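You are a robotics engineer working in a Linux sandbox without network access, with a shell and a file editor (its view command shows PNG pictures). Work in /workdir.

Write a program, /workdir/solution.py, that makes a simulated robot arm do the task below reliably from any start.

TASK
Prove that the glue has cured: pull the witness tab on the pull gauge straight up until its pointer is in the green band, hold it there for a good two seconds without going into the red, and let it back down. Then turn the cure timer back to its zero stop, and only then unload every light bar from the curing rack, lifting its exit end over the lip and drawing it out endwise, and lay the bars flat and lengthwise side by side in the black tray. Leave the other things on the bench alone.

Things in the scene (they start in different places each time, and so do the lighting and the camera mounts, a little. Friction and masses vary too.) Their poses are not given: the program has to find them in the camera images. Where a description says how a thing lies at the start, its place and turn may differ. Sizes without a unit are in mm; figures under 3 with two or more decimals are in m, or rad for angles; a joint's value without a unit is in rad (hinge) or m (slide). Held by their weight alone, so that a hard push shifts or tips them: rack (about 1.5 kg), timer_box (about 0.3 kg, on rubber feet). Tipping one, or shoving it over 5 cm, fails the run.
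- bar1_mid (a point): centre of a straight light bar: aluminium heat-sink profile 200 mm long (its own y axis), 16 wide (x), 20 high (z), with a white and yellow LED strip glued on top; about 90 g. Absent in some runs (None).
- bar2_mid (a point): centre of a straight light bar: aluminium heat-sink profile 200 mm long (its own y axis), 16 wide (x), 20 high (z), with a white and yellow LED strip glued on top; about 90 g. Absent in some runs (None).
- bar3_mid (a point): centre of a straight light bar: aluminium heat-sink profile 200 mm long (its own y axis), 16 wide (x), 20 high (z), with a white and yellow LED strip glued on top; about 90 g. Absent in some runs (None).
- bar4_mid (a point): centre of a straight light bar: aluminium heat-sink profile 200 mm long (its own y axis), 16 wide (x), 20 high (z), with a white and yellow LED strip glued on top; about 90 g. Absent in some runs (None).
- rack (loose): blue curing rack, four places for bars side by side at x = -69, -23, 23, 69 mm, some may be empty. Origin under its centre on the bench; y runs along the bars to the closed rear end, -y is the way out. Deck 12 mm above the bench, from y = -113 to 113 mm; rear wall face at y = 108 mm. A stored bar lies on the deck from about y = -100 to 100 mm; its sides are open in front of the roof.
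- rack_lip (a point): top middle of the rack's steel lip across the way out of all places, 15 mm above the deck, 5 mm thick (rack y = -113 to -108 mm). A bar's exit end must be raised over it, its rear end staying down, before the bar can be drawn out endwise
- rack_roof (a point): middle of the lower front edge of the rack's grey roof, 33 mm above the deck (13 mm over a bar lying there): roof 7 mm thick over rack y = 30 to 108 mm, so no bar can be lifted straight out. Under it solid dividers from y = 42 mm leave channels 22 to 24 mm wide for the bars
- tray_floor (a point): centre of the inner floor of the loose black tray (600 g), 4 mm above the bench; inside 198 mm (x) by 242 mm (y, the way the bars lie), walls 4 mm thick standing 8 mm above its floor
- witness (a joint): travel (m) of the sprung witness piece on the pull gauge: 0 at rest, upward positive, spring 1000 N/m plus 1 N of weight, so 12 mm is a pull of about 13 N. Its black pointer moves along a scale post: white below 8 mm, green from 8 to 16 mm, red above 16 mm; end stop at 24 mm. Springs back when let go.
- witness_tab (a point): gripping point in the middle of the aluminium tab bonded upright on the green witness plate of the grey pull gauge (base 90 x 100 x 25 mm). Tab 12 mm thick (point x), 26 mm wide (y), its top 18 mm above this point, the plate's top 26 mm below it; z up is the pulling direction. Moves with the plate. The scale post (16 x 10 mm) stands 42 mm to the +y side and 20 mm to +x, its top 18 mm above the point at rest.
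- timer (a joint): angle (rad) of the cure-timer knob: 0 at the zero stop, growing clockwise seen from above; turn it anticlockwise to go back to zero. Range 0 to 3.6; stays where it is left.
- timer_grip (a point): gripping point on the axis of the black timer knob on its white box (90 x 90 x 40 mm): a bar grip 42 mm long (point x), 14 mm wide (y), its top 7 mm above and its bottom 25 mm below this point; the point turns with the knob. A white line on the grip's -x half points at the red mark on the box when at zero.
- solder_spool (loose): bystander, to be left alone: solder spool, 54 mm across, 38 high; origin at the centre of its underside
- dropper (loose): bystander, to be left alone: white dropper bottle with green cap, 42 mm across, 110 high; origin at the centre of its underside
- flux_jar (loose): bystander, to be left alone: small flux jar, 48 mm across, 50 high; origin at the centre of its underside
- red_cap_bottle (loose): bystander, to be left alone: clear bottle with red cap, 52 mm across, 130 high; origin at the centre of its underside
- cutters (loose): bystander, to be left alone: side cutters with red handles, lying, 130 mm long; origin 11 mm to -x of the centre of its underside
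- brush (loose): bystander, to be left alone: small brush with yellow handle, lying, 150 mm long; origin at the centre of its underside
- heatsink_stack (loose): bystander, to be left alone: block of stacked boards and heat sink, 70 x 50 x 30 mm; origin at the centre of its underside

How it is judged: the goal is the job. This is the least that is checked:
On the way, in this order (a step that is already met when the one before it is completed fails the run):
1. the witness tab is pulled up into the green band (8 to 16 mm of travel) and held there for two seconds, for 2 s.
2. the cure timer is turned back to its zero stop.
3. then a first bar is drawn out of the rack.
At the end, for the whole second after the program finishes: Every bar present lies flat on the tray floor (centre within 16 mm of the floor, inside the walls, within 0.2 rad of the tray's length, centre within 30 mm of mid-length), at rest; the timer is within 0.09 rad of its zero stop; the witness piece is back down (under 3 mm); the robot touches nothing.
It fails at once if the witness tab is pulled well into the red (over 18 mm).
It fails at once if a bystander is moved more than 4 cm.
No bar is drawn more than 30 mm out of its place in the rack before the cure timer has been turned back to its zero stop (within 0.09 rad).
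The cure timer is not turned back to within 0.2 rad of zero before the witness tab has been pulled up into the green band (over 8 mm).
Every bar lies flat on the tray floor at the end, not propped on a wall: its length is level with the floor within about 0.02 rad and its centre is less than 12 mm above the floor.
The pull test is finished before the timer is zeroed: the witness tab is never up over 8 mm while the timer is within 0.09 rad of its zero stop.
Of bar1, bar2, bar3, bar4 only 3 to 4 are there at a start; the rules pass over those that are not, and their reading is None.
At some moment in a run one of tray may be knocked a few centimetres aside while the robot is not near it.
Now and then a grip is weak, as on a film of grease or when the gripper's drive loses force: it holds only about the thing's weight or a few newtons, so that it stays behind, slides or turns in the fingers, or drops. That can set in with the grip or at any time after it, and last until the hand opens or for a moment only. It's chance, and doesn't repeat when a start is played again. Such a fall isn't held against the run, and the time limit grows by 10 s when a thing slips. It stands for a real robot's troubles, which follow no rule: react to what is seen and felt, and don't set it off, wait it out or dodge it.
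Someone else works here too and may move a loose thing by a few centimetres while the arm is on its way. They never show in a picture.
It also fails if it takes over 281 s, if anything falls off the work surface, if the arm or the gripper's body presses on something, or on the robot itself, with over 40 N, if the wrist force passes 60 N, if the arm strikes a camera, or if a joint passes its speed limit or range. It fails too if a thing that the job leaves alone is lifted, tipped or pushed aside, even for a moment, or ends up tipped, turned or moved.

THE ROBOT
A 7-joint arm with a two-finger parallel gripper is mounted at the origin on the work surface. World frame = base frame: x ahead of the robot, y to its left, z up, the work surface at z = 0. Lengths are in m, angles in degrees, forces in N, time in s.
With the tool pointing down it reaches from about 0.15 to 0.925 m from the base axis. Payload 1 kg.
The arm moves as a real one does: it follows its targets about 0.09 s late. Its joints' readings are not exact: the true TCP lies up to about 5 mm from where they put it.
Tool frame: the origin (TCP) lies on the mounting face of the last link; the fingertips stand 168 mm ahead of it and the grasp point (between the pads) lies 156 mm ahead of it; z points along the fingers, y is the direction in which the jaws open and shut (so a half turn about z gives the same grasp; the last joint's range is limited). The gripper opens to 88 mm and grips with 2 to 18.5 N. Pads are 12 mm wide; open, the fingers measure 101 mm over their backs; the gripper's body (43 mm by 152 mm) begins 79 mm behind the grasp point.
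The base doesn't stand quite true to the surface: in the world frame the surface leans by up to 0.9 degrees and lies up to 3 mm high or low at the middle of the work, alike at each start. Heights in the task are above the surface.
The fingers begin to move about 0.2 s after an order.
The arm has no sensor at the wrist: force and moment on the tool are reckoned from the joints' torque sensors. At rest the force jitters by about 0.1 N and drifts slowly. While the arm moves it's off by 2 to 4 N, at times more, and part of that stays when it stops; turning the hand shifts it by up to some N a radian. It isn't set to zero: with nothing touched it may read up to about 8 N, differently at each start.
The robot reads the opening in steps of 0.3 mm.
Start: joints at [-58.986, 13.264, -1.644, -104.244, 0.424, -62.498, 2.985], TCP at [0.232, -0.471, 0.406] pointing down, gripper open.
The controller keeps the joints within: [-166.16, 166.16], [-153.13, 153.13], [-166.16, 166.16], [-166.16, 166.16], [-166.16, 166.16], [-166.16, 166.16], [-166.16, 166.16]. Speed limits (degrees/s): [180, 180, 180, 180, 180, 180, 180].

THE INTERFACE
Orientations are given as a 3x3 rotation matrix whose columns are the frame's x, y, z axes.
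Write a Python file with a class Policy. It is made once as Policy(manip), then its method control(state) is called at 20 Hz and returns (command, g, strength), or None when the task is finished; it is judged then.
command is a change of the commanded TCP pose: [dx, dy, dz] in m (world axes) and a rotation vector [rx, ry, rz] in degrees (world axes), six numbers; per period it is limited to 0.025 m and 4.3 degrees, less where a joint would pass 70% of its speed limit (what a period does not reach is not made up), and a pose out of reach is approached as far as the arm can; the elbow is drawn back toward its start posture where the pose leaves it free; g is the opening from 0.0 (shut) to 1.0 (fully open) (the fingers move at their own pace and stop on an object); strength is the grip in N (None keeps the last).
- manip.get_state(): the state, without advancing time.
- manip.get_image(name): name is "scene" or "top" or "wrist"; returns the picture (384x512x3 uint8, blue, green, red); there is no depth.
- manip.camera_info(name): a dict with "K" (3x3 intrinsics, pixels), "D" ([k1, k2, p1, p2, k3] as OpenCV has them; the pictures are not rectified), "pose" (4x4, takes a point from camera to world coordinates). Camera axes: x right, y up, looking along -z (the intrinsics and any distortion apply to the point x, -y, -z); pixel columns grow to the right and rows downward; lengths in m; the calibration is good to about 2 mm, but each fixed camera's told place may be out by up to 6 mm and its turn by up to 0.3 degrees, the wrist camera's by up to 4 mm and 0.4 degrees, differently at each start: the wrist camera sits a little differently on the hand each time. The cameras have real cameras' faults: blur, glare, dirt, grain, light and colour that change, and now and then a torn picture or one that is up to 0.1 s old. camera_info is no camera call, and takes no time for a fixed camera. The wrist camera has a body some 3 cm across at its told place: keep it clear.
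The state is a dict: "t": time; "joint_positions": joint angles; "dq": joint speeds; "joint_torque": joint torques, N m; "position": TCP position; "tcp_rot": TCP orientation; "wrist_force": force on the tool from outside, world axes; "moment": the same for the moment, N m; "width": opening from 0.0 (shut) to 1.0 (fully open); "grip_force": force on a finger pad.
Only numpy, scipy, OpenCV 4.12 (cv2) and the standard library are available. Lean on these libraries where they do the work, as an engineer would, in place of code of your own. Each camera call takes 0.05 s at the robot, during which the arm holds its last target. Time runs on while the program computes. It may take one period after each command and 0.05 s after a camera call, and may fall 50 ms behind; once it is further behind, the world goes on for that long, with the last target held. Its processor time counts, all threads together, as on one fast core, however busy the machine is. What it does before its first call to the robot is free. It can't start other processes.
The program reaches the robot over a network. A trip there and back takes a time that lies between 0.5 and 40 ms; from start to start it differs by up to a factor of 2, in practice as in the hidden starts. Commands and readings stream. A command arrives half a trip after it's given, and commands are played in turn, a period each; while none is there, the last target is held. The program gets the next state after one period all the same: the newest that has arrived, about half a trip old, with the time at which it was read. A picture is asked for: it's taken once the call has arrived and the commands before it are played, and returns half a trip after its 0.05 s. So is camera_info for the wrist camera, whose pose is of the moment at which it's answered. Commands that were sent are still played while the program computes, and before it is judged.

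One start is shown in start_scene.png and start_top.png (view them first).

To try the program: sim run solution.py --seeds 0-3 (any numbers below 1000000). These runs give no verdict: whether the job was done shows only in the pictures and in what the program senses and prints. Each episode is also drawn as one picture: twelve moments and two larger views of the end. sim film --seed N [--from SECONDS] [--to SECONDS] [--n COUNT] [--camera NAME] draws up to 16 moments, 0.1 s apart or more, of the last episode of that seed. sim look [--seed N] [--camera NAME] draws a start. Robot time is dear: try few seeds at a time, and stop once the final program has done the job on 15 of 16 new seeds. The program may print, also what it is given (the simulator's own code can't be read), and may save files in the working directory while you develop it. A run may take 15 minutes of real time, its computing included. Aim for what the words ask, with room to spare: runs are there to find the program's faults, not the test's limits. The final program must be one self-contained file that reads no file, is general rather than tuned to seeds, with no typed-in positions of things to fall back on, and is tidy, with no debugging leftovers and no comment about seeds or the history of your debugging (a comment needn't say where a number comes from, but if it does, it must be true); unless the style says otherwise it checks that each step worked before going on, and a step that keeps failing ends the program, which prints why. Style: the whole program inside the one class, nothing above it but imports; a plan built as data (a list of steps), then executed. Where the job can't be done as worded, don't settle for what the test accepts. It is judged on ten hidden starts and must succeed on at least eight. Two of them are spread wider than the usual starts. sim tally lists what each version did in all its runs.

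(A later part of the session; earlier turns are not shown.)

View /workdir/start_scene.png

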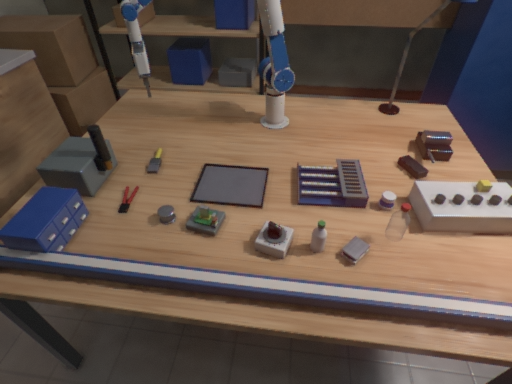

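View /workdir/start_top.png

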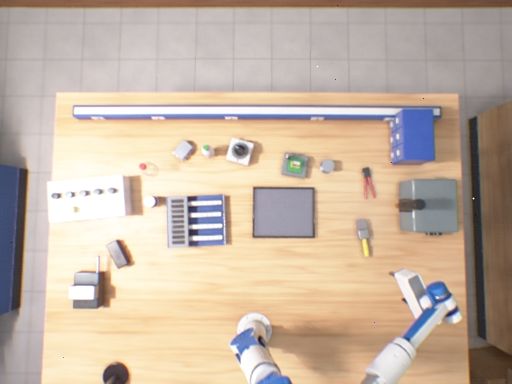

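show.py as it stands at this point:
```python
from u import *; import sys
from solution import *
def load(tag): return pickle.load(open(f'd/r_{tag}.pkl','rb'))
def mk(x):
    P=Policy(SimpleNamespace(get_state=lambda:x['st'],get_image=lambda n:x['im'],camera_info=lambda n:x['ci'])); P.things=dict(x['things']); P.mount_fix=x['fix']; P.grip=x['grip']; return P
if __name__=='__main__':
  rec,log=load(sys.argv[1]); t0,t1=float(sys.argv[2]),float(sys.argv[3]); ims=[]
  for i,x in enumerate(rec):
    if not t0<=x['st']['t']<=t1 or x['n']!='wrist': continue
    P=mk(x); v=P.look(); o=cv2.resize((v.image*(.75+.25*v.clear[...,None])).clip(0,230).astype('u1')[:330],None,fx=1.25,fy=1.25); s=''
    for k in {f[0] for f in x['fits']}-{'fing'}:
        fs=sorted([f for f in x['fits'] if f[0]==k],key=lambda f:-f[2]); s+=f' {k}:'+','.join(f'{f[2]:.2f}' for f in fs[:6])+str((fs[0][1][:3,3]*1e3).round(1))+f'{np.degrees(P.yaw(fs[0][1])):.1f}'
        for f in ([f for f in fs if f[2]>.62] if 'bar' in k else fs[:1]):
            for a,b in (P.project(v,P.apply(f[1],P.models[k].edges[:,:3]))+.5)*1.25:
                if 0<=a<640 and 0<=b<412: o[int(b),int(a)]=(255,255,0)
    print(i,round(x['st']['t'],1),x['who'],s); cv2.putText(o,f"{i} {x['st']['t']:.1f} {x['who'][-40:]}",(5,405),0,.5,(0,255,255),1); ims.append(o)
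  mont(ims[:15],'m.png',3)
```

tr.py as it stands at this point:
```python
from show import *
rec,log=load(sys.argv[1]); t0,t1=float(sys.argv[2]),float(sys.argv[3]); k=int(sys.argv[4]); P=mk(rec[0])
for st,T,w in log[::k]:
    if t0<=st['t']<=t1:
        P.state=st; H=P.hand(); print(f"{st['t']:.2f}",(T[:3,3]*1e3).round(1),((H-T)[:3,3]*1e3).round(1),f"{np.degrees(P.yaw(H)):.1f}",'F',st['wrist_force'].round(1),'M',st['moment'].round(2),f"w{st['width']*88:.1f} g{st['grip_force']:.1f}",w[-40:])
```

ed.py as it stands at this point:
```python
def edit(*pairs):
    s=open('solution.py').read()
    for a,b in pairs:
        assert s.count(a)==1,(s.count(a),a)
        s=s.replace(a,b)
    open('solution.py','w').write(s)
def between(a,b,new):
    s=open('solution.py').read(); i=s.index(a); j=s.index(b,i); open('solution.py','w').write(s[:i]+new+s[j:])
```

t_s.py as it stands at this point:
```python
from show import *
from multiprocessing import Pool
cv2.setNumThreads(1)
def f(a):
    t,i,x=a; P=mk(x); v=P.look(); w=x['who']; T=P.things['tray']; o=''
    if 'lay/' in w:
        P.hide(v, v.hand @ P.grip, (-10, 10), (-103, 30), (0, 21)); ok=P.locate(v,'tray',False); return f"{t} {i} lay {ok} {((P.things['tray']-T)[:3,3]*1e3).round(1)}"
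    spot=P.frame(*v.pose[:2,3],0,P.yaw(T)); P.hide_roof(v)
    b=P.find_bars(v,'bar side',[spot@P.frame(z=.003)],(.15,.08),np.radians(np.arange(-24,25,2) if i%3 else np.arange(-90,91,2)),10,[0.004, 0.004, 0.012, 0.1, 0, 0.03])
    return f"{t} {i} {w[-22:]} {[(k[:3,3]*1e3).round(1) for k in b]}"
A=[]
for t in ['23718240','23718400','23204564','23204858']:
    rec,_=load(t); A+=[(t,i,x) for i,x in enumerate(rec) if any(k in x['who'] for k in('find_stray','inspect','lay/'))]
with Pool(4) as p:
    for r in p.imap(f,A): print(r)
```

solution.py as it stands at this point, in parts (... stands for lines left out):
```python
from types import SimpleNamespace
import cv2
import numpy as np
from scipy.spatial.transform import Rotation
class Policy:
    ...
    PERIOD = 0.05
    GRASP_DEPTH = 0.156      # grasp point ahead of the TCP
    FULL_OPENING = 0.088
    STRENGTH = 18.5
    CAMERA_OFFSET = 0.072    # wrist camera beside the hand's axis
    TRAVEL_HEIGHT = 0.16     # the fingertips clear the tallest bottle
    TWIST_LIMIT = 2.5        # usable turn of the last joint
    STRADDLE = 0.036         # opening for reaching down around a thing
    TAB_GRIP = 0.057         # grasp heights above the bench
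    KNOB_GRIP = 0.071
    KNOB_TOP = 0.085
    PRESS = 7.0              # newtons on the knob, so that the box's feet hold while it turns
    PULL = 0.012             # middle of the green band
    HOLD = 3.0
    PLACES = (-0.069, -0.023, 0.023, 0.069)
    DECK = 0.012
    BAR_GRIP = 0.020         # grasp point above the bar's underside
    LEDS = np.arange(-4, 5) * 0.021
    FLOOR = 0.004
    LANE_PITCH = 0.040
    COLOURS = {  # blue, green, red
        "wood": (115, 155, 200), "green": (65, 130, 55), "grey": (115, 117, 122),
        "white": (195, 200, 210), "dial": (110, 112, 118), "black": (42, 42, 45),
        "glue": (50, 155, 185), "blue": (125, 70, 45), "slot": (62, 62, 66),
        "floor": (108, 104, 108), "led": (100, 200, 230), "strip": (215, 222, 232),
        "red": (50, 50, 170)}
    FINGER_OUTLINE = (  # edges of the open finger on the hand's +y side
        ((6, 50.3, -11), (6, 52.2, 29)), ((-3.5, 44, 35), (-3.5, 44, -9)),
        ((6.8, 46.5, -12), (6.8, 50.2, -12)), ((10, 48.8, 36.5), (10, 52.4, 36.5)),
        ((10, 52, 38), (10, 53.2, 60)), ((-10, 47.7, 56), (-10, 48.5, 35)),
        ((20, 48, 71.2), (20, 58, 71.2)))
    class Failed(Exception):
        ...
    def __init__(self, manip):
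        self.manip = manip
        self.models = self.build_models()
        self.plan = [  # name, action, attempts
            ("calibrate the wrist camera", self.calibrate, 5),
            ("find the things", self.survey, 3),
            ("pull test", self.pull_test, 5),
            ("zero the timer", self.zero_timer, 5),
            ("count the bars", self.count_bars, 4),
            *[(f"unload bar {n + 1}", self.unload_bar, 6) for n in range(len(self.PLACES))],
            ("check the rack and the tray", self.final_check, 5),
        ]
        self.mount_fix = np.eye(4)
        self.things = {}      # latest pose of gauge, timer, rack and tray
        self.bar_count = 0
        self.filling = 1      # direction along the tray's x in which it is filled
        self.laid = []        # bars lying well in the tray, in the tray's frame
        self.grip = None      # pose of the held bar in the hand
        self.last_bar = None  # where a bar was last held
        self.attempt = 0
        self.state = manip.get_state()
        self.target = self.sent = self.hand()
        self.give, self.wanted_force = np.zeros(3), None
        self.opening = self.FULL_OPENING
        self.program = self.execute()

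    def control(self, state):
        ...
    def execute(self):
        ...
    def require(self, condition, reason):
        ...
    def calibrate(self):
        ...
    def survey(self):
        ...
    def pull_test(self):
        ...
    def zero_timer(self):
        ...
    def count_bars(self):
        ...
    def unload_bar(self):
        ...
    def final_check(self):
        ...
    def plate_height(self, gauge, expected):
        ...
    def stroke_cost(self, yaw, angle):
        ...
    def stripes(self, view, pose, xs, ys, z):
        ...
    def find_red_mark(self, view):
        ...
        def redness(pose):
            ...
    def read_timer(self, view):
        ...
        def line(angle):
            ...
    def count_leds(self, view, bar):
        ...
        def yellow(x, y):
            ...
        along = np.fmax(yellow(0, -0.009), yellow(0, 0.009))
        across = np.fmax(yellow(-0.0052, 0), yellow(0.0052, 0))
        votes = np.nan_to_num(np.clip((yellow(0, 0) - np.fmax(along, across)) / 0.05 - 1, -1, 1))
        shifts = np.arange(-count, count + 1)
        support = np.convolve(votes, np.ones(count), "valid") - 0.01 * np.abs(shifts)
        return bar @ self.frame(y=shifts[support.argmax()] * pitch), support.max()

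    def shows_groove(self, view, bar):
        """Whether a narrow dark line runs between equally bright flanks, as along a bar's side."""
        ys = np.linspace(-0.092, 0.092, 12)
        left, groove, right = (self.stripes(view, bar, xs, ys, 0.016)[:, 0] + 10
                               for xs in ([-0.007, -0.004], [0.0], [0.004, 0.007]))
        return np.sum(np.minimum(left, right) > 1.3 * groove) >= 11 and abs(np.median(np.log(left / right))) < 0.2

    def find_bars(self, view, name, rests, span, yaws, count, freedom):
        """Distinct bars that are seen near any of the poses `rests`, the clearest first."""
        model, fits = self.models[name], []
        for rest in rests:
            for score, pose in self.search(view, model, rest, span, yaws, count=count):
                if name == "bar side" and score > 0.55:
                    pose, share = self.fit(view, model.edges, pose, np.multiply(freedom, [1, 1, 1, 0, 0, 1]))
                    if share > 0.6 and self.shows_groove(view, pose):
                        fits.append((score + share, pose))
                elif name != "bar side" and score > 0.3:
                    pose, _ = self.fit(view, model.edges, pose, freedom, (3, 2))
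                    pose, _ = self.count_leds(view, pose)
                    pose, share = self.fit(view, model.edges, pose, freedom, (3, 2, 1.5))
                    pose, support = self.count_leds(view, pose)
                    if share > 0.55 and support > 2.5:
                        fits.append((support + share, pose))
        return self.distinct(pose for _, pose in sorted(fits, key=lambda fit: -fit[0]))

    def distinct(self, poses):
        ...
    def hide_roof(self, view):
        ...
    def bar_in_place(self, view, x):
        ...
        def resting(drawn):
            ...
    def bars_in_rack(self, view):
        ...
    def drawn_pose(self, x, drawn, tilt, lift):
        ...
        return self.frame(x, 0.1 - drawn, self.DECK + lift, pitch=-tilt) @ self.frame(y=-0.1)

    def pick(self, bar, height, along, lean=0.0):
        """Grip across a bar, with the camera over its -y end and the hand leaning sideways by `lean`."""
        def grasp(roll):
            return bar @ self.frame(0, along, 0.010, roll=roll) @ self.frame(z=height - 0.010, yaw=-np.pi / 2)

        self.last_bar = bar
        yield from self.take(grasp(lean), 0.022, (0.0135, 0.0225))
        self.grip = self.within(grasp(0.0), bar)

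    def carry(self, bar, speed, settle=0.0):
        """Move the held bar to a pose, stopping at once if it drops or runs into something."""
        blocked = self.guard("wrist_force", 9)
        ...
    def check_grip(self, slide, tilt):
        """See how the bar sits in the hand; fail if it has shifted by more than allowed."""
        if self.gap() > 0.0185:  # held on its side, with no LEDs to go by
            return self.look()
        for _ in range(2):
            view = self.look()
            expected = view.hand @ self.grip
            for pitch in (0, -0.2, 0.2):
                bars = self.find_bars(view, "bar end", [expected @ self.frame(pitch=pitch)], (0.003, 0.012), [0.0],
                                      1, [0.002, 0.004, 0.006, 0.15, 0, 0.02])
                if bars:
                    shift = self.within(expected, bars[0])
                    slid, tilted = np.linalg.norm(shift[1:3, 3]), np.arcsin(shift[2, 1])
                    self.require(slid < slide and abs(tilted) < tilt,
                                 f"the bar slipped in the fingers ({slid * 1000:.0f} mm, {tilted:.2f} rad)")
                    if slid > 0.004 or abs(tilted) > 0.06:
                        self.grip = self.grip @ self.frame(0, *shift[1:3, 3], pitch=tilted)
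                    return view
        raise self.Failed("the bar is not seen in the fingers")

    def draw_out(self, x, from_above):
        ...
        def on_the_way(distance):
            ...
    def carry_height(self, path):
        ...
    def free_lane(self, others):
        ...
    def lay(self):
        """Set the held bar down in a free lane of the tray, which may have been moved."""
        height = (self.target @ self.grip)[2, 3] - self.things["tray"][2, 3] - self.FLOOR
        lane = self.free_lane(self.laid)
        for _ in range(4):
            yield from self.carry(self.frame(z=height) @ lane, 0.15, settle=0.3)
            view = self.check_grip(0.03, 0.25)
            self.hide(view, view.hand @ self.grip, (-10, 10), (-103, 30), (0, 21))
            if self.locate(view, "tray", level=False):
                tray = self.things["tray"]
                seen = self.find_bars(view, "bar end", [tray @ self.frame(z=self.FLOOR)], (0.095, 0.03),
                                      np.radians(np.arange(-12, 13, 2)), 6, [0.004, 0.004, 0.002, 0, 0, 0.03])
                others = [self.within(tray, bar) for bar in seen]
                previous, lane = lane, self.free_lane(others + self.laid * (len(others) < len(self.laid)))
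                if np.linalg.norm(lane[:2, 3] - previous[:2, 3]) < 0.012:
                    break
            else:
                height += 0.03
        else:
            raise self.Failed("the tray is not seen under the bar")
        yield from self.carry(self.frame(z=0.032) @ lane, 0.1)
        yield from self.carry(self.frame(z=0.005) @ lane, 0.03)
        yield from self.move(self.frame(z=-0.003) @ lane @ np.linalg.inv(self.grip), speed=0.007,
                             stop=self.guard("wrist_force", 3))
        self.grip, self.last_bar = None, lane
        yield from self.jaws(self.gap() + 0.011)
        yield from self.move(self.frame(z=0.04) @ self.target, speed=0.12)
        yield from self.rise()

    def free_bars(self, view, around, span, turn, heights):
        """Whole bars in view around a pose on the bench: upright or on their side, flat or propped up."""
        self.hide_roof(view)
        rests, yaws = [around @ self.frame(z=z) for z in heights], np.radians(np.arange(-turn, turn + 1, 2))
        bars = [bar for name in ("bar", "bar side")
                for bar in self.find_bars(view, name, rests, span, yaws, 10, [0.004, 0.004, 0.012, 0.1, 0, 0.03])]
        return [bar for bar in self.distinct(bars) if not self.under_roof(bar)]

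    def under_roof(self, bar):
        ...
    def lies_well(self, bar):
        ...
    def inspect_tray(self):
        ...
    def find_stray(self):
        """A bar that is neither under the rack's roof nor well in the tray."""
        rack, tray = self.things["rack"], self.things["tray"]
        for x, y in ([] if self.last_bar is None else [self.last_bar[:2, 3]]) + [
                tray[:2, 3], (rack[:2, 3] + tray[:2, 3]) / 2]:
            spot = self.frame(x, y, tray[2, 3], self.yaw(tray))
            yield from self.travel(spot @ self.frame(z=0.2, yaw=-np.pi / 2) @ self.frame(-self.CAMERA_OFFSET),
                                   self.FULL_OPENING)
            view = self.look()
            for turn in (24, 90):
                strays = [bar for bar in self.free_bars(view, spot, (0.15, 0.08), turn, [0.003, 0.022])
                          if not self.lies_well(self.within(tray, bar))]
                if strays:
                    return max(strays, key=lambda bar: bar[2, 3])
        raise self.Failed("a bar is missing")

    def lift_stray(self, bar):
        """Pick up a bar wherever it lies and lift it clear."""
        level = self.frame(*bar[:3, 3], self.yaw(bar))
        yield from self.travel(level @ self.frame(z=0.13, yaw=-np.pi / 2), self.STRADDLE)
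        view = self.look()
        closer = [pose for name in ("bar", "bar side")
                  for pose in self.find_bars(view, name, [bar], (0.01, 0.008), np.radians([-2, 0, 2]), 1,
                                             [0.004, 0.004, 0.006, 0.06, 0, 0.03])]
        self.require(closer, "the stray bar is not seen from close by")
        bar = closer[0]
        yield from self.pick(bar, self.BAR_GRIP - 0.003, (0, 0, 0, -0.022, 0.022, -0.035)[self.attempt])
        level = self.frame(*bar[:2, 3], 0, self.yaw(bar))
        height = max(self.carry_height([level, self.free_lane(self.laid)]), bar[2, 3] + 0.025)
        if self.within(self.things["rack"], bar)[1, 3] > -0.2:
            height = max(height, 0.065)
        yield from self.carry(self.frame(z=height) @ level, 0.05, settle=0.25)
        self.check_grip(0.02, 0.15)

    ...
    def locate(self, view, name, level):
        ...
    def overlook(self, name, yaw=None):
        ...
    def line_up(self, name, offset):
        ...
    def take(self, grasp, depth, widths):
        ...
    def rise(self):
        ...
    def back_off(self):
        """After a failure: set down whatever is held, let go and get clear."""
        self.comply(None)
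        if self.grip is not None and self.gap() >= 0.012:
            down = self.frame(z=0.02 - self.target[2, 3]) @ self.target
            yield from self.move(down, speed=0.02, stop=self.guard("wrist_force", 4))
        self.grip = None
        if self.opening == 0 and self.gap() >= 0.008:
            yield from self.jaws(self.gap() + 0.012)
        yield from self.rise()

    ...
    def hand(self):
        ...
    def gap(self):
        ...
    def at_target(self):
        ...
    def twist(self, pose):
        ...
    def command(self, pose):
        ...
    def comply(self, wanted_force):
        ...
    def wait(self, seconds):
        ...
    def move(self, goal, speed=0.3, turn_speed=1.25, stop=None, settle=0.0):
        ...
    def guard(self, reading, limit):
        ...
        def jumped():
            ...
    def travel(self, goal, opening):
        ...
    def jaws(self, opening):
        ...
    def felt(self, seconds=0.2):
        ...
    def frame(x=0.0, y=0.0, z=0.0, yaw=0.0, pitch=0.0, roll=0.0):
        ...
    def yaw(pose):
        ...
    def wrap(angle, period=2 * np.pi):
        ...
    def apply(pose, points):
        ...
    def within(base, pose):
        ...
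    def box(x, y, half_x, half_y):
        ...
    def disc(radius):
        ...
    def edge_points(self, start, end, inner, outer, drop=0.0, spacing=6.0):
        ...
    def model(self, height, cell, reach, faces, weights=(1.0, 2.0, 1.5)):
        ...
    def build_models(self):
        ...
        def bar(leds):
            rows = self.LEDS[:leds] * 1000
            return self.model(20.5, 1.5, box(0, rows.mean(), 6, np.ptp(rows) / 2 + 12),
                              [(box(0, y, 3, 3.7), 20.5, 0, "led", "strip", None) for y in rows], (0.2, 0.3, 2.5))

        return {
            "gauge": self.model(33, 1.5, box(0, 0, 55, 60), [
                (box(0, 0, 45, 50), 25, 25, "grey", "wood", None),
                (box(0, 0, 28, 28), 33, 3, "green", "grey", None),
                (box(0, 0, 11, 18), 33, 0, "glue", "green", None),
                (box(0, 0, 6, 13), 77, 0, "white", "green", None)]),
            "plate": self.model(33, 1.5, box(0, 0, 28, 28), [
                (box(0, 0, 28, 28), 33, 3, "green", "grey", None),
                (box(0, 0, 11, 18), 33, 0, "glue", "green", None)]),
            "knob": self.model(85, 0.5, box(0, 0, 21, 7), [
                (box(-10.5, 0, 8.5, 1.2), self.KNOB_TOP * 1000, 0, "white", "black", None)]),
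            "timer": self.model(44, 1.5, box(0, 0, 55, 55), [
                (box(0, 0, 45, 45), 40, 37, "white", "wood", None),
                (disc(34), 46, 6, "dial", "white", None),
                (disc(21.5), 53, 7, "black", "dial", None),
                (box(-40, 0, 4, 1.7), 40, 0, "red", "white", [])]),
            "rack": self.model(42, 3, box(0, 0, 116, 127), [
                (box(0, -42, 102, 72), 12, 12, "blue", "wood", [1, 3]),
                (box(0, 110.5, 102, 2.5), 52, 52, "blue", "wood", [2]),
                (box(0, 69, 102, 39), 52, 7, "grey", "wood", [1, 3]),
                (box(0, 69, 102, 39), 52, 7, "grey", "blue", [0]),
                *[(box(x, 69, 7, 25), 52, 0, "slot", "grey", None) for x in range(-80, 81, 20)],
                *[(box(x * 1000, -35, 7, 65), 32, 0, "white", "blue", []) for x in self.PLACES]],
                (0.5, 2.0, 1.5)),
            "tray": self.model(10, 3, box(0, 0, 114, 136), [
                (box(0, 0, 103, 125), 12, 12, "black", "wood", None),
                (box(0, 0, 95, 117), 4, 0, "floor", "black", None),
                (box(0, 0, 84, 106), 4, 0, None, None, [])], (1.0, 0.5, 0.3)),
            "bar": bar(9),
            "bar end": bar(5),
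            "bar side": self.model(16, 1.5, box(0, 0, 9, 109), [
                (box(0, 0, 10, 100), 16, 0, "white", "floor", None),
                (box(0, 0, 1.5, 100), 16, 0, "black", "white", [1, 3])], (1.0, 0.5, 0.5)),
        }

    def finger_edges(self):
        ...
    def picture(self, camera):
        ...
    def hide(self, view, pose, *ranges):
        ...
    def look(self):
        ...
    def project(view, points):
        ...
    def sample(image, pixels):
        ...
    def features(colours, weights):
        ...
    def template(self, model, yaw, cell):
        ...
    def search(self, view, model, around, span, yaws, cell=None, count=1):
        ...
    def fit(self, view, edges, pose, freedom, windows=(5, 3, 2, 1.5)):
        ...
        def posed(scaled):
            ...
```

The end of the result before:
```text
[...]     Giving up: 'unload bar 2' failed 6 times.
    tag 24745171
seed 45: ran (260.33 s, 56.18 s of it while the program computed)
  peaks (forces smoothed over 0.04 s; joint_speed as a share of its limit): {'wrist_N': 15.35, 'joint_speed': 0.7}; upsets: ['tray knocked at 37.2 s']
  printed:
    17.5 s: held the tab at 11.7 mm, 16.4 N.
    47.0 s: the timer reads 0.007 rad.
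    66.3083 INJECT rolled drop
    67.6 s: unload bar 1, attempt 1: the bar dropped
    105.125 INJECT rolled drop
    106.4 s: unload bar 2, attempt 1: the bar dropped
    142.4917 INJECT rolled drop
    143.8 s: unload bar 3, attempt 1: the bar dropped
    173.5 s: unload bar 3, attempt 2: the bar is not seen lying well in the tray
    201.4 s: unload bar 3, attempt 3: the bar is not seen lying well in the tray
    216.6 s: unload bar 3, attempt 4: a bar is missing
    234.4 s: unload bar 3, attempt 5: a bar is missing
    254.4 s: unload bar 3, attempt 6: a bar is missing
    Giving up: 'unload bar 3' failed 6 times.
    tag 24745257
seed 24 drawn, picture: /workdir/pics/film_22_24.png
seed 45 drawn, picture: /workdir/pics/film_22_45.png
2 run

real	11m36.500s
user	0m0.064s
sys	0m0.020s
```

```bash
cd /workdir; python3 - <<'E'
from show import *
rec,log=load('24745171')
for st,T,w in log[::40]:
    if 45<st['t']<106: print(round(st['t']),st['joint_positions'].round(0),(T[:3,3]*1e3).round(),w[-30:])
E
python3 tr.py 24745171 98 103.5 5; python3 show.py 24745257 150 212
```

View /workdir/m.png

```text
47 [  30.   28.    0. -118.    3.  -39.  116.] [429. 222.  34.] ad_bar/draw_out/pick/take/move
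49 [  40.   28.   -6. -118.   -5.  -39.  127.] [429. 220.  48.] _bar/draw_out/carry/carry/move
51 [  29.   23.   -6. -123.   -4.  -36.  115.] [430. 127.  67.] _bar/draw_out/carry/carry/move
53 [  -3.   20.   -4. -125.    2.  -34.   71.] [433. -75.  70.] unload_bar/lay/carry/move
55 [ -64.   18.   41. -142.   83.  -17.  -44.] [423. -81.  65.] unload_bar/lay/carry/move
57 [ -48.   23.   12. -140.   91.  -38.  -66.] [421. -82.  66.] back_off/rise/move
59 [ -23.   -3.   27. -137.   29.  -22.   49.] [455. 159. 194.] nload_bar/overlook/travel/move
61 [   6.    8.   22. -120.   -5.  -44.  115.] [463. 202. 194.] nload_bar/overlook/travel/move
63 [  10.    9.    5. -115.   -1.  -55.   99.] [459.  46. 207.] pect_tray/overlook/travel/move
65 [  -1.    9.   -3. -116.    0.  -55.   76.] [446. -51. 206.] oad_bar/find_stray/travel/move
68 [  -3.   13.   -2. -121.    1.  -46.   49.] [441. -69. 139.] ar/lift_stray/travel/move/wait
70 [  -3.   24.   -2. -125.    2.  -31.   48.] [440. -69.  36.] _bar/lift_stray/pick/take/move
72 [  -2.   22.   -3. -124.    2.  -34.   48.] [440. -69.  65.] ar/lift_stray/carry/carry/move
74 [  -8.   20.   -9. -130.    6.  -31.   59.] [ 371. -133.   50.] nload_bar/lay/carry/carry/move
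76 [ -10.   23.   -6. -131.    5.  -26.   59.] [ 371. -133.   24.] unload_bar/lay/jaws/wait
78 [  -2.    3.   -4. -123.    0.  -54.   74.] [389. -66. 207.] tray/overlook/travel/move/wait
81 [  25.   19.    7. -105.   -3.  -56.  122.] [499. 255. 188.] _bar/overlook/travel/move/wait
83 [  27.   24.    2. -113.   -1.  -43.  119.] [476. 223.  87.] ad_bar/draw_out/pick/take/move
85 [  29.   30.    0. -115.   -0.  -36.  118.] [475. 223.  34.] r/draw_out/pick/take/jaws/wait
87 [  34.   30.   -5. -113.   -6.  -41.  124.] [475. 196.  49.] _bar/draw_out/carry/carry/move
89 [  18.   24.   -2. -118.    1.  -38.  105.] [477.  92.  70.] _bar/draw_out/carry/carry/move
91 [  -9.   19.   -3. -127.    4.  -31.   66.] [ 422. -106.   69.] unload_bar/lay/carry/move
93 [ -83.   24.   81. -157.   31.   28.   42.] [ 410. -107.   64.] unload_bar/lay/carry/move
95 [ -98.   15.  101. -159.   27.   25.   57.] [ 410. -107.  129.] back_off/rise/move
97 [-124.   -3.  155. -130.  166.   34.  -50.] [465. 236. 205.] nload_bar/overlook/travel/move
99 [-122.   -8.  166. -119.  166.   49.  -38.] [466. 241. 202.] nload_bar/overlook/travel/move
101 [-121.   -8.  166. -118.  166.   51.  -37.] [468. 254. 207.] _bar/overlook/travel/move/wait
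103 [-121.   -9.  166. -118.  166.   51.  -37.] [468. 254. 207.] _bar/overlook/travel/move/wait
105 [-125.  -13.  166. -112.  166.   51.  -42.] [518. 249. 205.] nload_bar/overlook/travel/move
98.18 [452.2 174.7 178.4] [ -3.4 -11.7  -3.9] -88.7 F [-1.2 -1.7  0.6] M [0.06 0.08 0.1 ] w87.9 g0.0 unload_bar/overlook/travel/move
98.43 [456.7 196.8 186.4] [-12.7 -12.4  -5.6] -88.6 F [ 0.  -1.9  0.8] M [ 0.07  0.04 -0.06] w87.9 g0.0 unload_bar/overlook/travel/move
98.68 [461.2 218.8 194.3] [-22.9 -14.2  -7.5] -88.5 F [-0.3 -2.2 -0.3] M [-0.14  0.08 -0.02] w87.9 g0.0 unload_bar/overlook/travel/move
98.93 [465.7 240.9 202.2] [-32.3 -18.   -9.7] -88.4 F [-0.1 -2.7  0.6] M [ 0.02  0.06 -0.03] w87.9 g0.0 unload_bar/overlook/travel/move
99.18 [468.4 254.1 207. ] [-38.8 -14.7  -9.2] -88.3 F [ 0.9 -0.5  0.4] M [ 0.1   0.03 -0.14] w87.9 g0.0 unload_bar/overlook/travel/move/wait
99.43 [468.4 254.1 207. ] [-39.6 -12.2  -8.4] -88.3 F [ 0.6 -0.3  0.3] M [ 0.04  0.03 -0.08] w87.9 g0.0 unload_bar/overlook/travel/move/wait
99.68 [468.4 254.1 207. ] [-39.6 -12.2  -8.4] -88.3 F [ 0.5 -0.6  0.3] M [ 0.05  0.03 -0.07] w87.9 g0.0 unload_bar/overlook/travel/wait
99.93 [468.4 254.1 207. ] [-39.8 -12.   -8.4] -88.3 F [ 0.6 -0.7  0.3] M [ 0.05  0.01 -0.09] w87.9 g0.0 unload_bar/overlook/travel/wait
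100.18 [430.3 242.7 198.9] [-1.7 -0.5 -0.4] -88.3 F [ 0.5 -0.6  0.3] M [ 0.05  0.03 -0.09] w87.9 g0.0 unload_bar/overlook/travel/move
100.43 [446.9 247.7 202.4] [-16.6  -7.7  -2.9] -88.1 F [0.1 0.7 1. ] M [ 0.18  0.04 -0.01] w87.9 g0.0 unload_bar/overlook/travel/move
100.68 [463.4 252.7 206. ] [-30.9 -16.7  -5.5] -88.2 F [0.3 0.9 0.1] M [ 0.13  0.05 -0.  ] w87.9 g0.0 unload_bar/overlook/travel/move
100.93 [468.4 254.1 207. ] [-34.5 -21.1  -7.1] -88.4 F [-1.   2.3  1.5] M [0.39 0.06 0.21] w87.9 g0.0 unload_bar/overlook/travel/move/wait
101.18 [468.4 254.1 207. ] [-34.4 -21.1  -7.1] -88.4 F [-1.1  2.4  1.8] M [0.38 0.08 0.22] w87.9 g0.0 unload_bar/overlook/travel/move/wait
101.43 [468.4 254.1 207. ] [-34.4 -21.1  -7.1] -88.4 F [-1.2  2.2  1.6] M [0.39 0.07 0.2 ] w87.9 g0.0 unload_bar/overlook/travel/wait
101.68 [468.4 254.1 207. ] [-34.4 -21.1  -7.1] -88.4 F [-1.1  2.4  1.7] M [0.4  0.07 0.22] w87.9 g0.0 unload_bar/overlook/travel/wait
101.93 [441.2 237.4 201.4] [-7.2 -4.4 -1.5] -88.3 F [-1.   2.3  1.8] M [0.38 0.06 0.2 ] w87.9 g0.0 unload_bar/overlook/travel/move
102.18 [455.5 246.2 204.3] [-22.2 -13.4  -4.1] -88.2 F [-0.9  1.8  1.3] M [0.35 0.07 0.15] w87.9 g0.0 unload_bar/overlook/travel/move
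102.43 [468.4 254.1 207. ] [-35.3 -20.   -6.4] -88.2 F [-0.6  0.6  1.1] M [0.24 0.06 0.1 ] w87.9 g0.0 unload_bar/overlook/travel/move
102.68 [468.4 254.1 207. ] [-35.3 -19.5  -6.8] -88.3 F [-1.1  0.3  1.9] M [0.34 0.07 0.17] w87.9 g0.0 unload_bar/overlook/travel/move/wait
102.93 [468.4 254.1 207. ] [-35.3 -19.5  -7.2] -88.3 F [-1.2  0.8  1.9] M [0.33 0.09 0.19] w87.9 g0.0 unload_bar/overlook/travel/move/wait
103.18 [479.7 254.3 207. ] [-45.9 -19.4  -7.3] -88.3 F [-2.4  0.8  2. ] M [0.36 0.13 0.31] w87.9 g0.0 unload_bar/overlook/travel/move
103.43 [517.2 255.  207. ] [-56.7 -19.8  -7.3] -88.2 F [-2.2  1.3  1.9] M [0.39 0.12 0.32] w87.9 g0.0 unload_bar/overlook/travel/move
42 150.1 unload_bar/overlook/look  rack:0.98,0.67,0.53[488.4 212.4   2.8]5.3 bar end:0.31,0.31,0.31,0.30,0.05,0.05[458.5 252.3  14.8]5.3
43 152.3 unload_bar/inspect_tray/overlook/look  bar:1.00,1.00,1.00,1.00,0.89,0.89[ 405.4 -175.6    5.5]2.1 tray:0.96,0.60,0.59[ 465.6 -174.     2.2]1.8 bar side:1.00,0.92,0.87,0.45,0.42,0.33[ 446.5 -177.3    4.2]2.1
44 153.5 unload_bar/find_stray/look  bar:1.00,1.00,1.00,1.00,1.00,1.00[ 405.1 -177.     5.2]2.2 bar side:1.00,1.00,0.99,0.99,0.95,0.95[ 448.4 -183.6   18.8]2.0
45 156.7 unload_bar/find_stray/look  bar:1.00,1.00,1.00,1.00,1.00,1.00[ 404.7 -176.4    5.4]2.1 bar side:1.00,1.00,1.00,1.00,0.95,0.95[ 445.9 -178.     4. ]2.0
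46 160.0 unload_bar/find_stray/look  bar:0.76,0.76,0.35,0.31[ 410.7 -169.5   12. ]1.8
47 162.9 unload_bar/lift_stray/look  bar:1.00,1.00[ 403.4 -175.5    5.3]2.0
48 167.2 unload_bar/lift_stray/check_grip/look  bar end:1.00,1.00[ 403.4 -174.8   47.5]2.0
49 168.4 unload_bar/lay/check_grip/look  bar end:1.00,1.00[ 487.8 -172.    46.9]1.9 tray:0.74,0.47,0.44[ 462.4 -174.3    1.8]2.0
50 173.5 unload_bar/inspect_tray/overlook/look  bar:1.00,1.00,1.00,1.00,0.89,0.89[ 485.1 -172.4    4.9]2.2 tray:0.95,0.56,0.53[ 463.9 -174.4    1.4]1.9 bar side:1.00,0.92,0.87,0.41,0.34,0.33[ 445.  -177.4    3.6]2.0
51 175.8 unload_bar/overlook/look  rack:1.00,0.69,0.45[487.7 211.    2.6]5.1 bar end:0.31,0.31,0.31,0.30,0.17,0.10[419.7 247.5  14.6]4.7
52 178.0 unload_bar/inspect_tray/overlook/look  bar:1.00,1.00,1.00,1.00,0.92,0.89[ 486.1 -173.2    4.8]2.1 tray:0.99,0.54,0.50[ 464.6 -175.7    2.3]2.0 bar side:0.99,0.89,0.86,0.38,0.38,0.34[ 445.5 -178.1    3.3]2.1
53 179.0 unload_bar/find_stray/look  bar:1.00,1.00,1.00,1.00,1.00,1.00[ 485.9 -173.3    5.9]2.1 bar side:1.00,1.00,1.00,1.00,0.95,0.95[ 445.6 -178.     3.1]2.0
54 182.4 unload_bar/find_stray/look  bar:1.00,1.00,1.00,1.00,1.00,1.00[ 486.  -173.     5.4]2.1 bar side:1.00,1.00,0.99,0.99,0.95,0.95[ 447.  -183.1   18.6]2.0
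55 187.5 unload_bar/find_stray/look  bar:0.83,0.31[ 490.1 -165.6   13.9]2.9
56 190.3 unload_bar/lift_stray/look  bar:1.00,1.00[ 484.5 -173.5    5.2]2.1
57 194.8 unload_bar/lift_stray/check_grip/look  bar end:1.00,1.00[ 484.4 -172.6   48.3]2.2
58 195.8 unload_bar/lay/check_grip/look  bar end:1.00,1.00[ 404.1 -177.8   48.1]2.0 tray:0.84,0.52,0.42[ 462.3 -173.1    1.7]2.1
59 201.4 unload_bar/inspect_tray/overlook/look  bar:1.00,1.00,1.00,1.00,0.89,0.89[ 403.1 -177.1    5.2]2.1 tray:1.00,0.63,0.56[ 464.1 -175.9    2.8]2.1 bar side:0.97,0.91,0.87,0.45,0.42,0.37[ 445.1 -178.5    3.2]2.1
60 203.7 unload_bar/overlook/look  rack:0.98,0.68,0.48[487.8 212.6   2.2]5.1 bar end:0.31,0.31,0.31,0.31,0.05,0.05[415.2 248.7  14.2]5.2
61 206.1 unload_bar/inspect_tray/overlook/look  bar:1.00,1.00,1.00,1.00,0.92,0.89[ 404.2 -175.8    6.4]2.1 tray:0.95,0.62,0.60[ 465.3 -174.2    2.2]1.9 bar side:1.00,0.92,0.87,0.45,0.43,0.39[ 446.3 -177.3    4.1]2.0
62 207.3 unload_bar/find_stray/look  bar:1.00,1.00,1.00,1.00,1.00,1.00[ 404.6 -175.1    5.3]2.0 bar side:1.00,1.00,1.00,1.00,0.95,0.95[ 446.7 -176.9    3.4]1.9
63 211.8 unload_bar/find_stray/look  bar:1.00,1.00,1.00,1.00,1.00,1.00[ 404.6 -176.5    5.2]2.0 bar side:1.00,1.00,1.00,1.00,0.95,0.95[ 446.8 -178.3    4.2]1.9
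```

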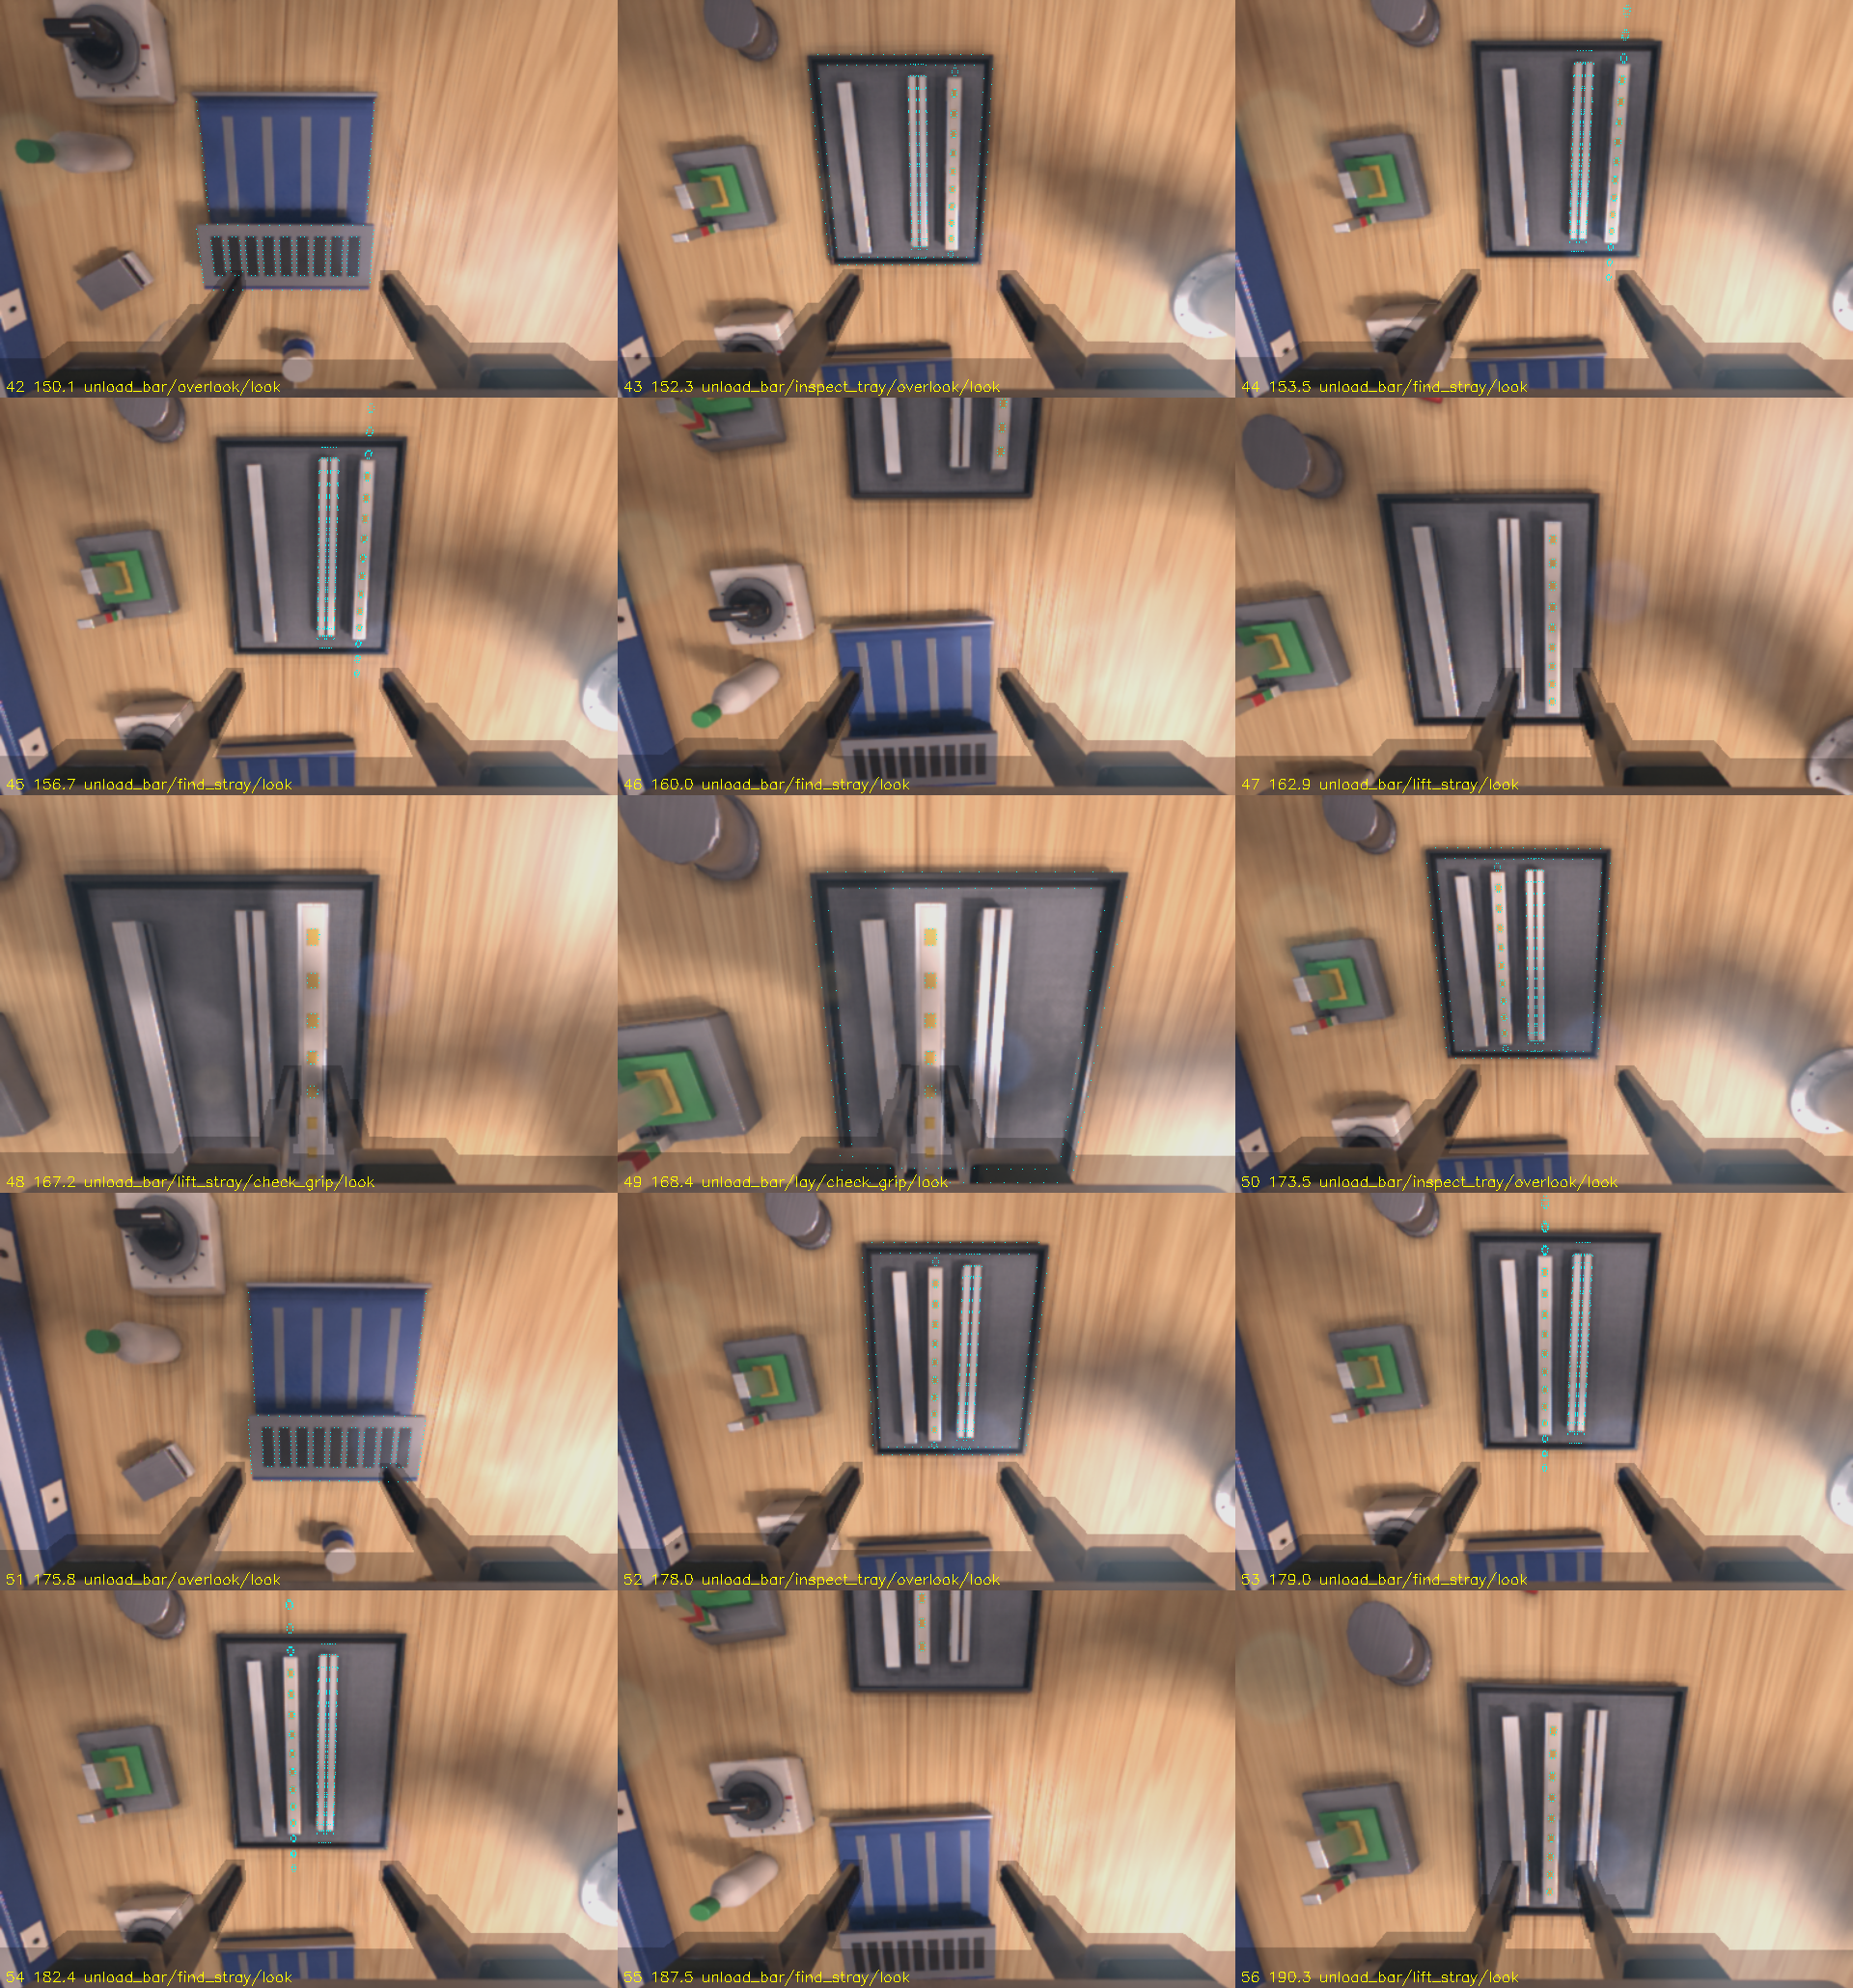

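```bash
cd /workdir; python3 - <<'E'
from ed import *
edit(('''(1.0, 0.5, 0.5)),
''','''(1.0, 0.5, 0.5)),
            **{f"bar back on {ground}": self.model(20, 1.5, box(0, 0, 14, 108), [
                (box(0, 0, 8, 100), 20, 0, "white", ground, None)], (1.0, 1.5, 1.5)) for ground in ("floor", "wood")},
'''),
("        self.last_bar = None ","        self.leds_up = True   # whether the held bar shows its LEDs\n        self.fumbled = False  # whether a bar may have fallen and rolled over\n        self.last_bar = None "),
('''        if self.gap() > 0.0185:  # held on its side, with no LEDs to go by
''','''        if not self.leds_up:  # bare metal gives nothing to measure
'''),
('''        self.grip = None
        if self.opening''','''        self.grip, self.fumbled = None, self.fumbled or self.grip is not None
        if self.opening'''),
('''        self.last_bar = bar
''','''        self.last_bar, self.leds_up = bar, True
'''),
('''for name in ("bar", "bar side")
                for bar in self.find_bars(view, name, rests''','''for name in self.bar_looks()
                for bar in self.find_bars(view, name, rests'''),
('''    def free_bars(''','''    def bar_looks(self):
        """The models that a bar outside the rack may match."""
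        return ("bar", "bar side", "bar back on floor", "bar back on wood") if self.fumbled else ("bar",)

    def free_bars('''),
("upright or on their side, flat or propped up","whichever way up, flat or propped"),
('''                if name == "bar side" and score > 0.55:''','''                if bare and score > 0.55:'''),
("self.shows_groove(view, pose):","self.shows_metal(view, pose, name):"),
('elif name != "bar side" and score > 0.3:','elif not bare and score > 0.3:'),
("model, fits = self.models[name], []",'model, fits, bare = self.models[name], [], name not in ("bar", "bar end")'),
("support > 2.5:",'support > (4.5 if name == "bar" else 2.5):'),
("for turn in (24, 90):","for turn in (24, 90) if n == 0 or self.attempt == 3 else (24,):"),
('''        for x, y in ([] if self.last_bar is None else [self.last_bar[:2, 3]]) + [
                tray[:2, 3], (rack[:2, 3] + tray[:2, 3]) / 2]:
            spot = self.frame(x, y, tray''','''        spots = [tray[:2, 3], (rack[:2, 3] + tray[:2, 3]) / 2]
        for n, (x, y) in enumerate(spots if self.last_bar is None else [self.last_bar[:2, 3], *spots]):
            spot = self.frame(x, y, tray'''),
)
between('    def shows_groove','    def find_bars','''    def shows_metal(self, view, bar, name):
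        """Whether a bare face runs the whole length: a bright back, or a side with its dark groove."""
        def blue(*xs):
            return self.stripes(view, bar, xs, np.linspace(-0.092, 0.092, 12), self.models[name].height)[:, 0] + 10

        if name != "bar side":
            return np.sum(blue(-0.004, 0, 0.004) > 1.15 * np.maximum(blue(-0.012), blue(0.012))) >= 11
        left, right = blue(-0.007, -0.004), blue(0.004, 0.007)
        return np.sum(np.minimum(left, right) > 1.3 * blue(0.0)) >= 11 and abs(np.median(np.log(left / right))) < 0.2

''')
between('        closer = [pose for name','        level = self.frame(*bar[:2, 3], 0','''        closer = [(name, pose) for name in self.bar_looks()
                  for pose in self.find_bars(view, name, [bar], (0.01, 0.008), np.radians([-2, 0, 2]), 1,
                                             [0.004, 0.004, 0.006, 0.06, 0, 0.03])]
        self.require(closer, "the stray bar is not seen from close by")
        name, bar = closer[0]
        yield from self.pick(bar, self.BAR_GRIP - 0.003, (0, 0, 0, -0.022, 0.022, -0.035)[self.attempt])
        self.leds_up = name == "bar"
''')
edit(('''        rack, tray = self.things["rack"], self.things["tray"]
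        spots''','''        rack, tray, self.fumbled = self.things["rack"], self.things["tray"], True
        spots'''))
E
cat > t_s.py <<'E'
from show import *
from multiprocessing import Pool
cv2.setNumThreads(1)
def f(a):
    t,i,x=a; P=mk(x); P.fumbled=True; v=P.look(); w=x['who']
    if 'inspect' in w: P.locate(v,'tray',True)
    T=P.things['tray']
    spot=P.frame(*v.pose[:2,3],T[2,3],P.yaw(T)); P.hide_roof(v); L=[]
    for n in P.bar_looks():
        L+=[(n,b) for b in P.find_bars(v,n,[spot@P.frame(z=.003)],(.15,.08),np.radians(np.arange(-24,25,2) if i%5 else np.arange(-90,91,2)),10,[0.004, 0.004, 0.012, 0.1, 0, 0.03])]
    D=P.distinct([b for n,b in L])
    return f"{t} {i} {w[-22:]} {[(n,(P.within(T,b)[:3,3]*1e3).round().astype(int).tolist(),bool(P.lies_well(P.within(T,b)))) for n,b in L if any(b is d for d in D) and not P.under_roof(b)]}"
A=[]
for t in ['24745257','24745171','23718240','23718400','23204564']:
    rec,_=load(t); A+=[(t,i,x) for i,x in enumerate(rec) if any(k in x['who'] for k in('find_stray','inspect'))][:14]
with Pool(4) as p:
    for r in p.imap(f,A): print(r)
E
python3 t_s.py
```

```text
24745257 21 ect_tray/overlook/look [('bar', [-49, 78, 9], False)]
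24745257 22 ad_bar/find_stray/look [('bar', [-47, 79, 10], False)]
24745257 26 ect_tray/overlook/look [('bar', [-60, 0, 4], True)]
24745257 32 ect_tray/overlook/look [('bar', [-60, 0, 3], True), ('bar side', [-4, 24, 6], False)]
24745257 33 ad_bar/find_stray/look [('bar', [-60, 0, 4], True), ('bar side', [-3, 24, 5], False)]
24745257 37 ect_tray/overlook/look [('bar', [-60, 0, 3], True), ('bar side', [-19, -3, 2], True)]
24745257 43 ect_tray/overlook/look [('bar', [-60, 0, 3], True), ('bar side', [-19, -3, 2], True), ('bar back on floor', [54, 7, 12], True)]
24745257 44 ad_bar/find_stray/look [('bar', [-61, -1, 3], True), ('bar side', [-20, -4, 1], True), ('bar back on floor', [55, 7, 12], True), ('bar back on floor', [82, 10, 4], True)]
24745257 45 ad_bar/find_stray/look [('bar', [-61, -1, 3], True), ('bar side', [-20, -3, 2], True), ('bar back on floor', [54, 7, 12], True)]
24745257 46 ad_bar/find_stray/look []
24745257 50 ect_tray/overlook/look [('bar', [21, 1, 4], True), ('bar side', [-19, -2, 2], True), ('bar back on floor', [57, 5, 2], True)]
24745257 52 ect_tray/overlook/look [('bar', [22, 2, 3], True), ('bar side', [-19, -2, 1], True), ('bar back on floor', [56, 8, 12], True), ('bar back on floor', [83, 11, 5], True)]
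24745257 53 ad_bar/find_stray/look [('bar', [21, 2, 4], True), ('bar side', [-19, -2, 1], True), ('bar back on floor', [57, 5, 1], True), ('bar back on floor', [83, 11, 4], True)]
24745257 54 ad_bar/find_stray/look [('bar', [22, 2, 3], True), ('bar side', [-19, -2, 1], True), ('bar back on floor', [57, 6, 1], True)]
24745171 19 ect_tray/overlook/look [('bar side', [23, 40, 10], False)]
24745171 20 ect_tray/overlook/look [('bar side', [18, 52, 9], False)]
24745171 21 ad_bar/find_stray/look [('bar side', [18, 53, 7], False)]
24745171 25 ect_tray/overlook/look [('bar side', [-59, 0, 2], True), ('bar back on floor', [-81, -8, 14], True)]
23718240 25 ect_tray/overlook/look [('bar', [61, -7, 4], True), ('bar back on floor', [79, 1, 25], False)]
23718240 31 ect_tray/overlook/look [('bar', [61, -7, 4], True)]
23718240 32 ad_bar/find_stray/look [('bar side', [-3, 245, 1], False)]
23718240 33 ad_bar/find_stray/look [('bar', [61, -7, 5], True)]
23718240 34 ad_bar/find_stray/look [('bar side', [-3, 245, 1], False)]
23718240 36 ect_tray/overlook/look [('bar', [61, -7, 4], True), ('bar back on floor', [81, -8, 17], False)]
23718240 37 ad_bar/find_stray/look [('bar side', [-3, 245, 2], False)]
23718240 38 ad_bar/find_stray/look [('bar', [61, -7, 4], True)]
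23718240 39 ad_bar/find_stray/look [('bar side', [-2, 246, 2], False)]
23718240 41 ect_tray/overlook/look [('bar', [61, -7, 4], True)]
23718240 42 ad_bar/find_stray/look [('bar side', [-3, 245, 2], False)]
23718240 43 ad_bar/find_stray/look [('bar', [61, -7, 4], True)]
23718240 44 ad_bar/find_stray/look [('bar side', [-3, 245, 1], False)]
23718240 46 ect_tray/overlook/look [('bar', [61, -7, 4], True), ('bar back on floor', [81, -8, 16], False)]
23718400 23 ect_tray/overlook/look [('bar', [-59, 1, 3], True)]
23718400 29 ect_tray/overlook/look [('bar', [-59, 1, 3], True), ('bar', [9, 98, 10], False)]
23718400 30 ad_bar/find_stray/look [('bar', [10, 98, 10], False), ('bar', [-57, 1, 4], True)]
23718400 34 ect_tray/overlook/look [('bar', [-17, 0, 3], True), ('bar', [-59, 1, 2], True)]
23718400 40 ect_tray/overlook/look [('bar', [-17, 0, 4], True), ('bar', [-59, 1, 4], True)]
23718400 41 ad_bar/find_stray/look [('bar', [82, 194, 21], False)]
23718400 45 ect_tray/overlook/look [('bar', [-17, 0, 4], True), ('bar', [-59, 1, 3], True), ('bar', [24, 0, 4], True)]
23718400 51 ect_tray/overlook/look [('bar', [-17, 0, 4], True), ('bar', [24, 0, 3], True), ('bar', [-59, 1, 4], True), ('bar', [79, 32, 8], False)]
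23718400 52 ad_bar/find_stray/look [('bar', [-58, 0, 2], True), ('bar', [25, -1, 3], True), ('bar', [-17, -1, 2], True), ('bar', [80, 31, 7], False)]
23718400 56 ect_tray/overlook/look [('bar', [-17, 0, 3], True), ('bar', [-59, 1, 3], True), ('bar', [67, -1, 4], True), ('bar', [24, 0, 3], True)]
23718400 58 ect_tray/overlook/look [('bar', [-59, 1, 4], True), ('bar', [-17, 1, 4], True), ('bar', [24, 0, 4], True), ('bar', [67, -2, 4], True)]
23204564 19 ect_tray/overlook/look [('bar', [-60, 0, 4], True)]
23204564 25 ect_tray/overlook/look [('bar', [-18, 0, 3], True), ('bar', [-60, 1, 3], True)]
23204564 31 ect_tray/overlook/look [('bar', [23, 0, 4], True), ('bar', [-60, 0, 3], True), ('bar', [-18, 0, 4], True)]
23204564 37 ect_tray/overlook/look [('bar', [65, 0, 4], True), ('bar', [23, 1, 3], True), ('bar', [-60, 1, 4], True), ('bar', [-18, 0, 3], True)]
23204564 39 ect_tray/overlook/look [('bar', [65, 0, 4], True), ('bar', [-18, 0, 4], True), ('bar', [-60, 0, 4], True), ('bar', [23, 0, 4], True)]
```

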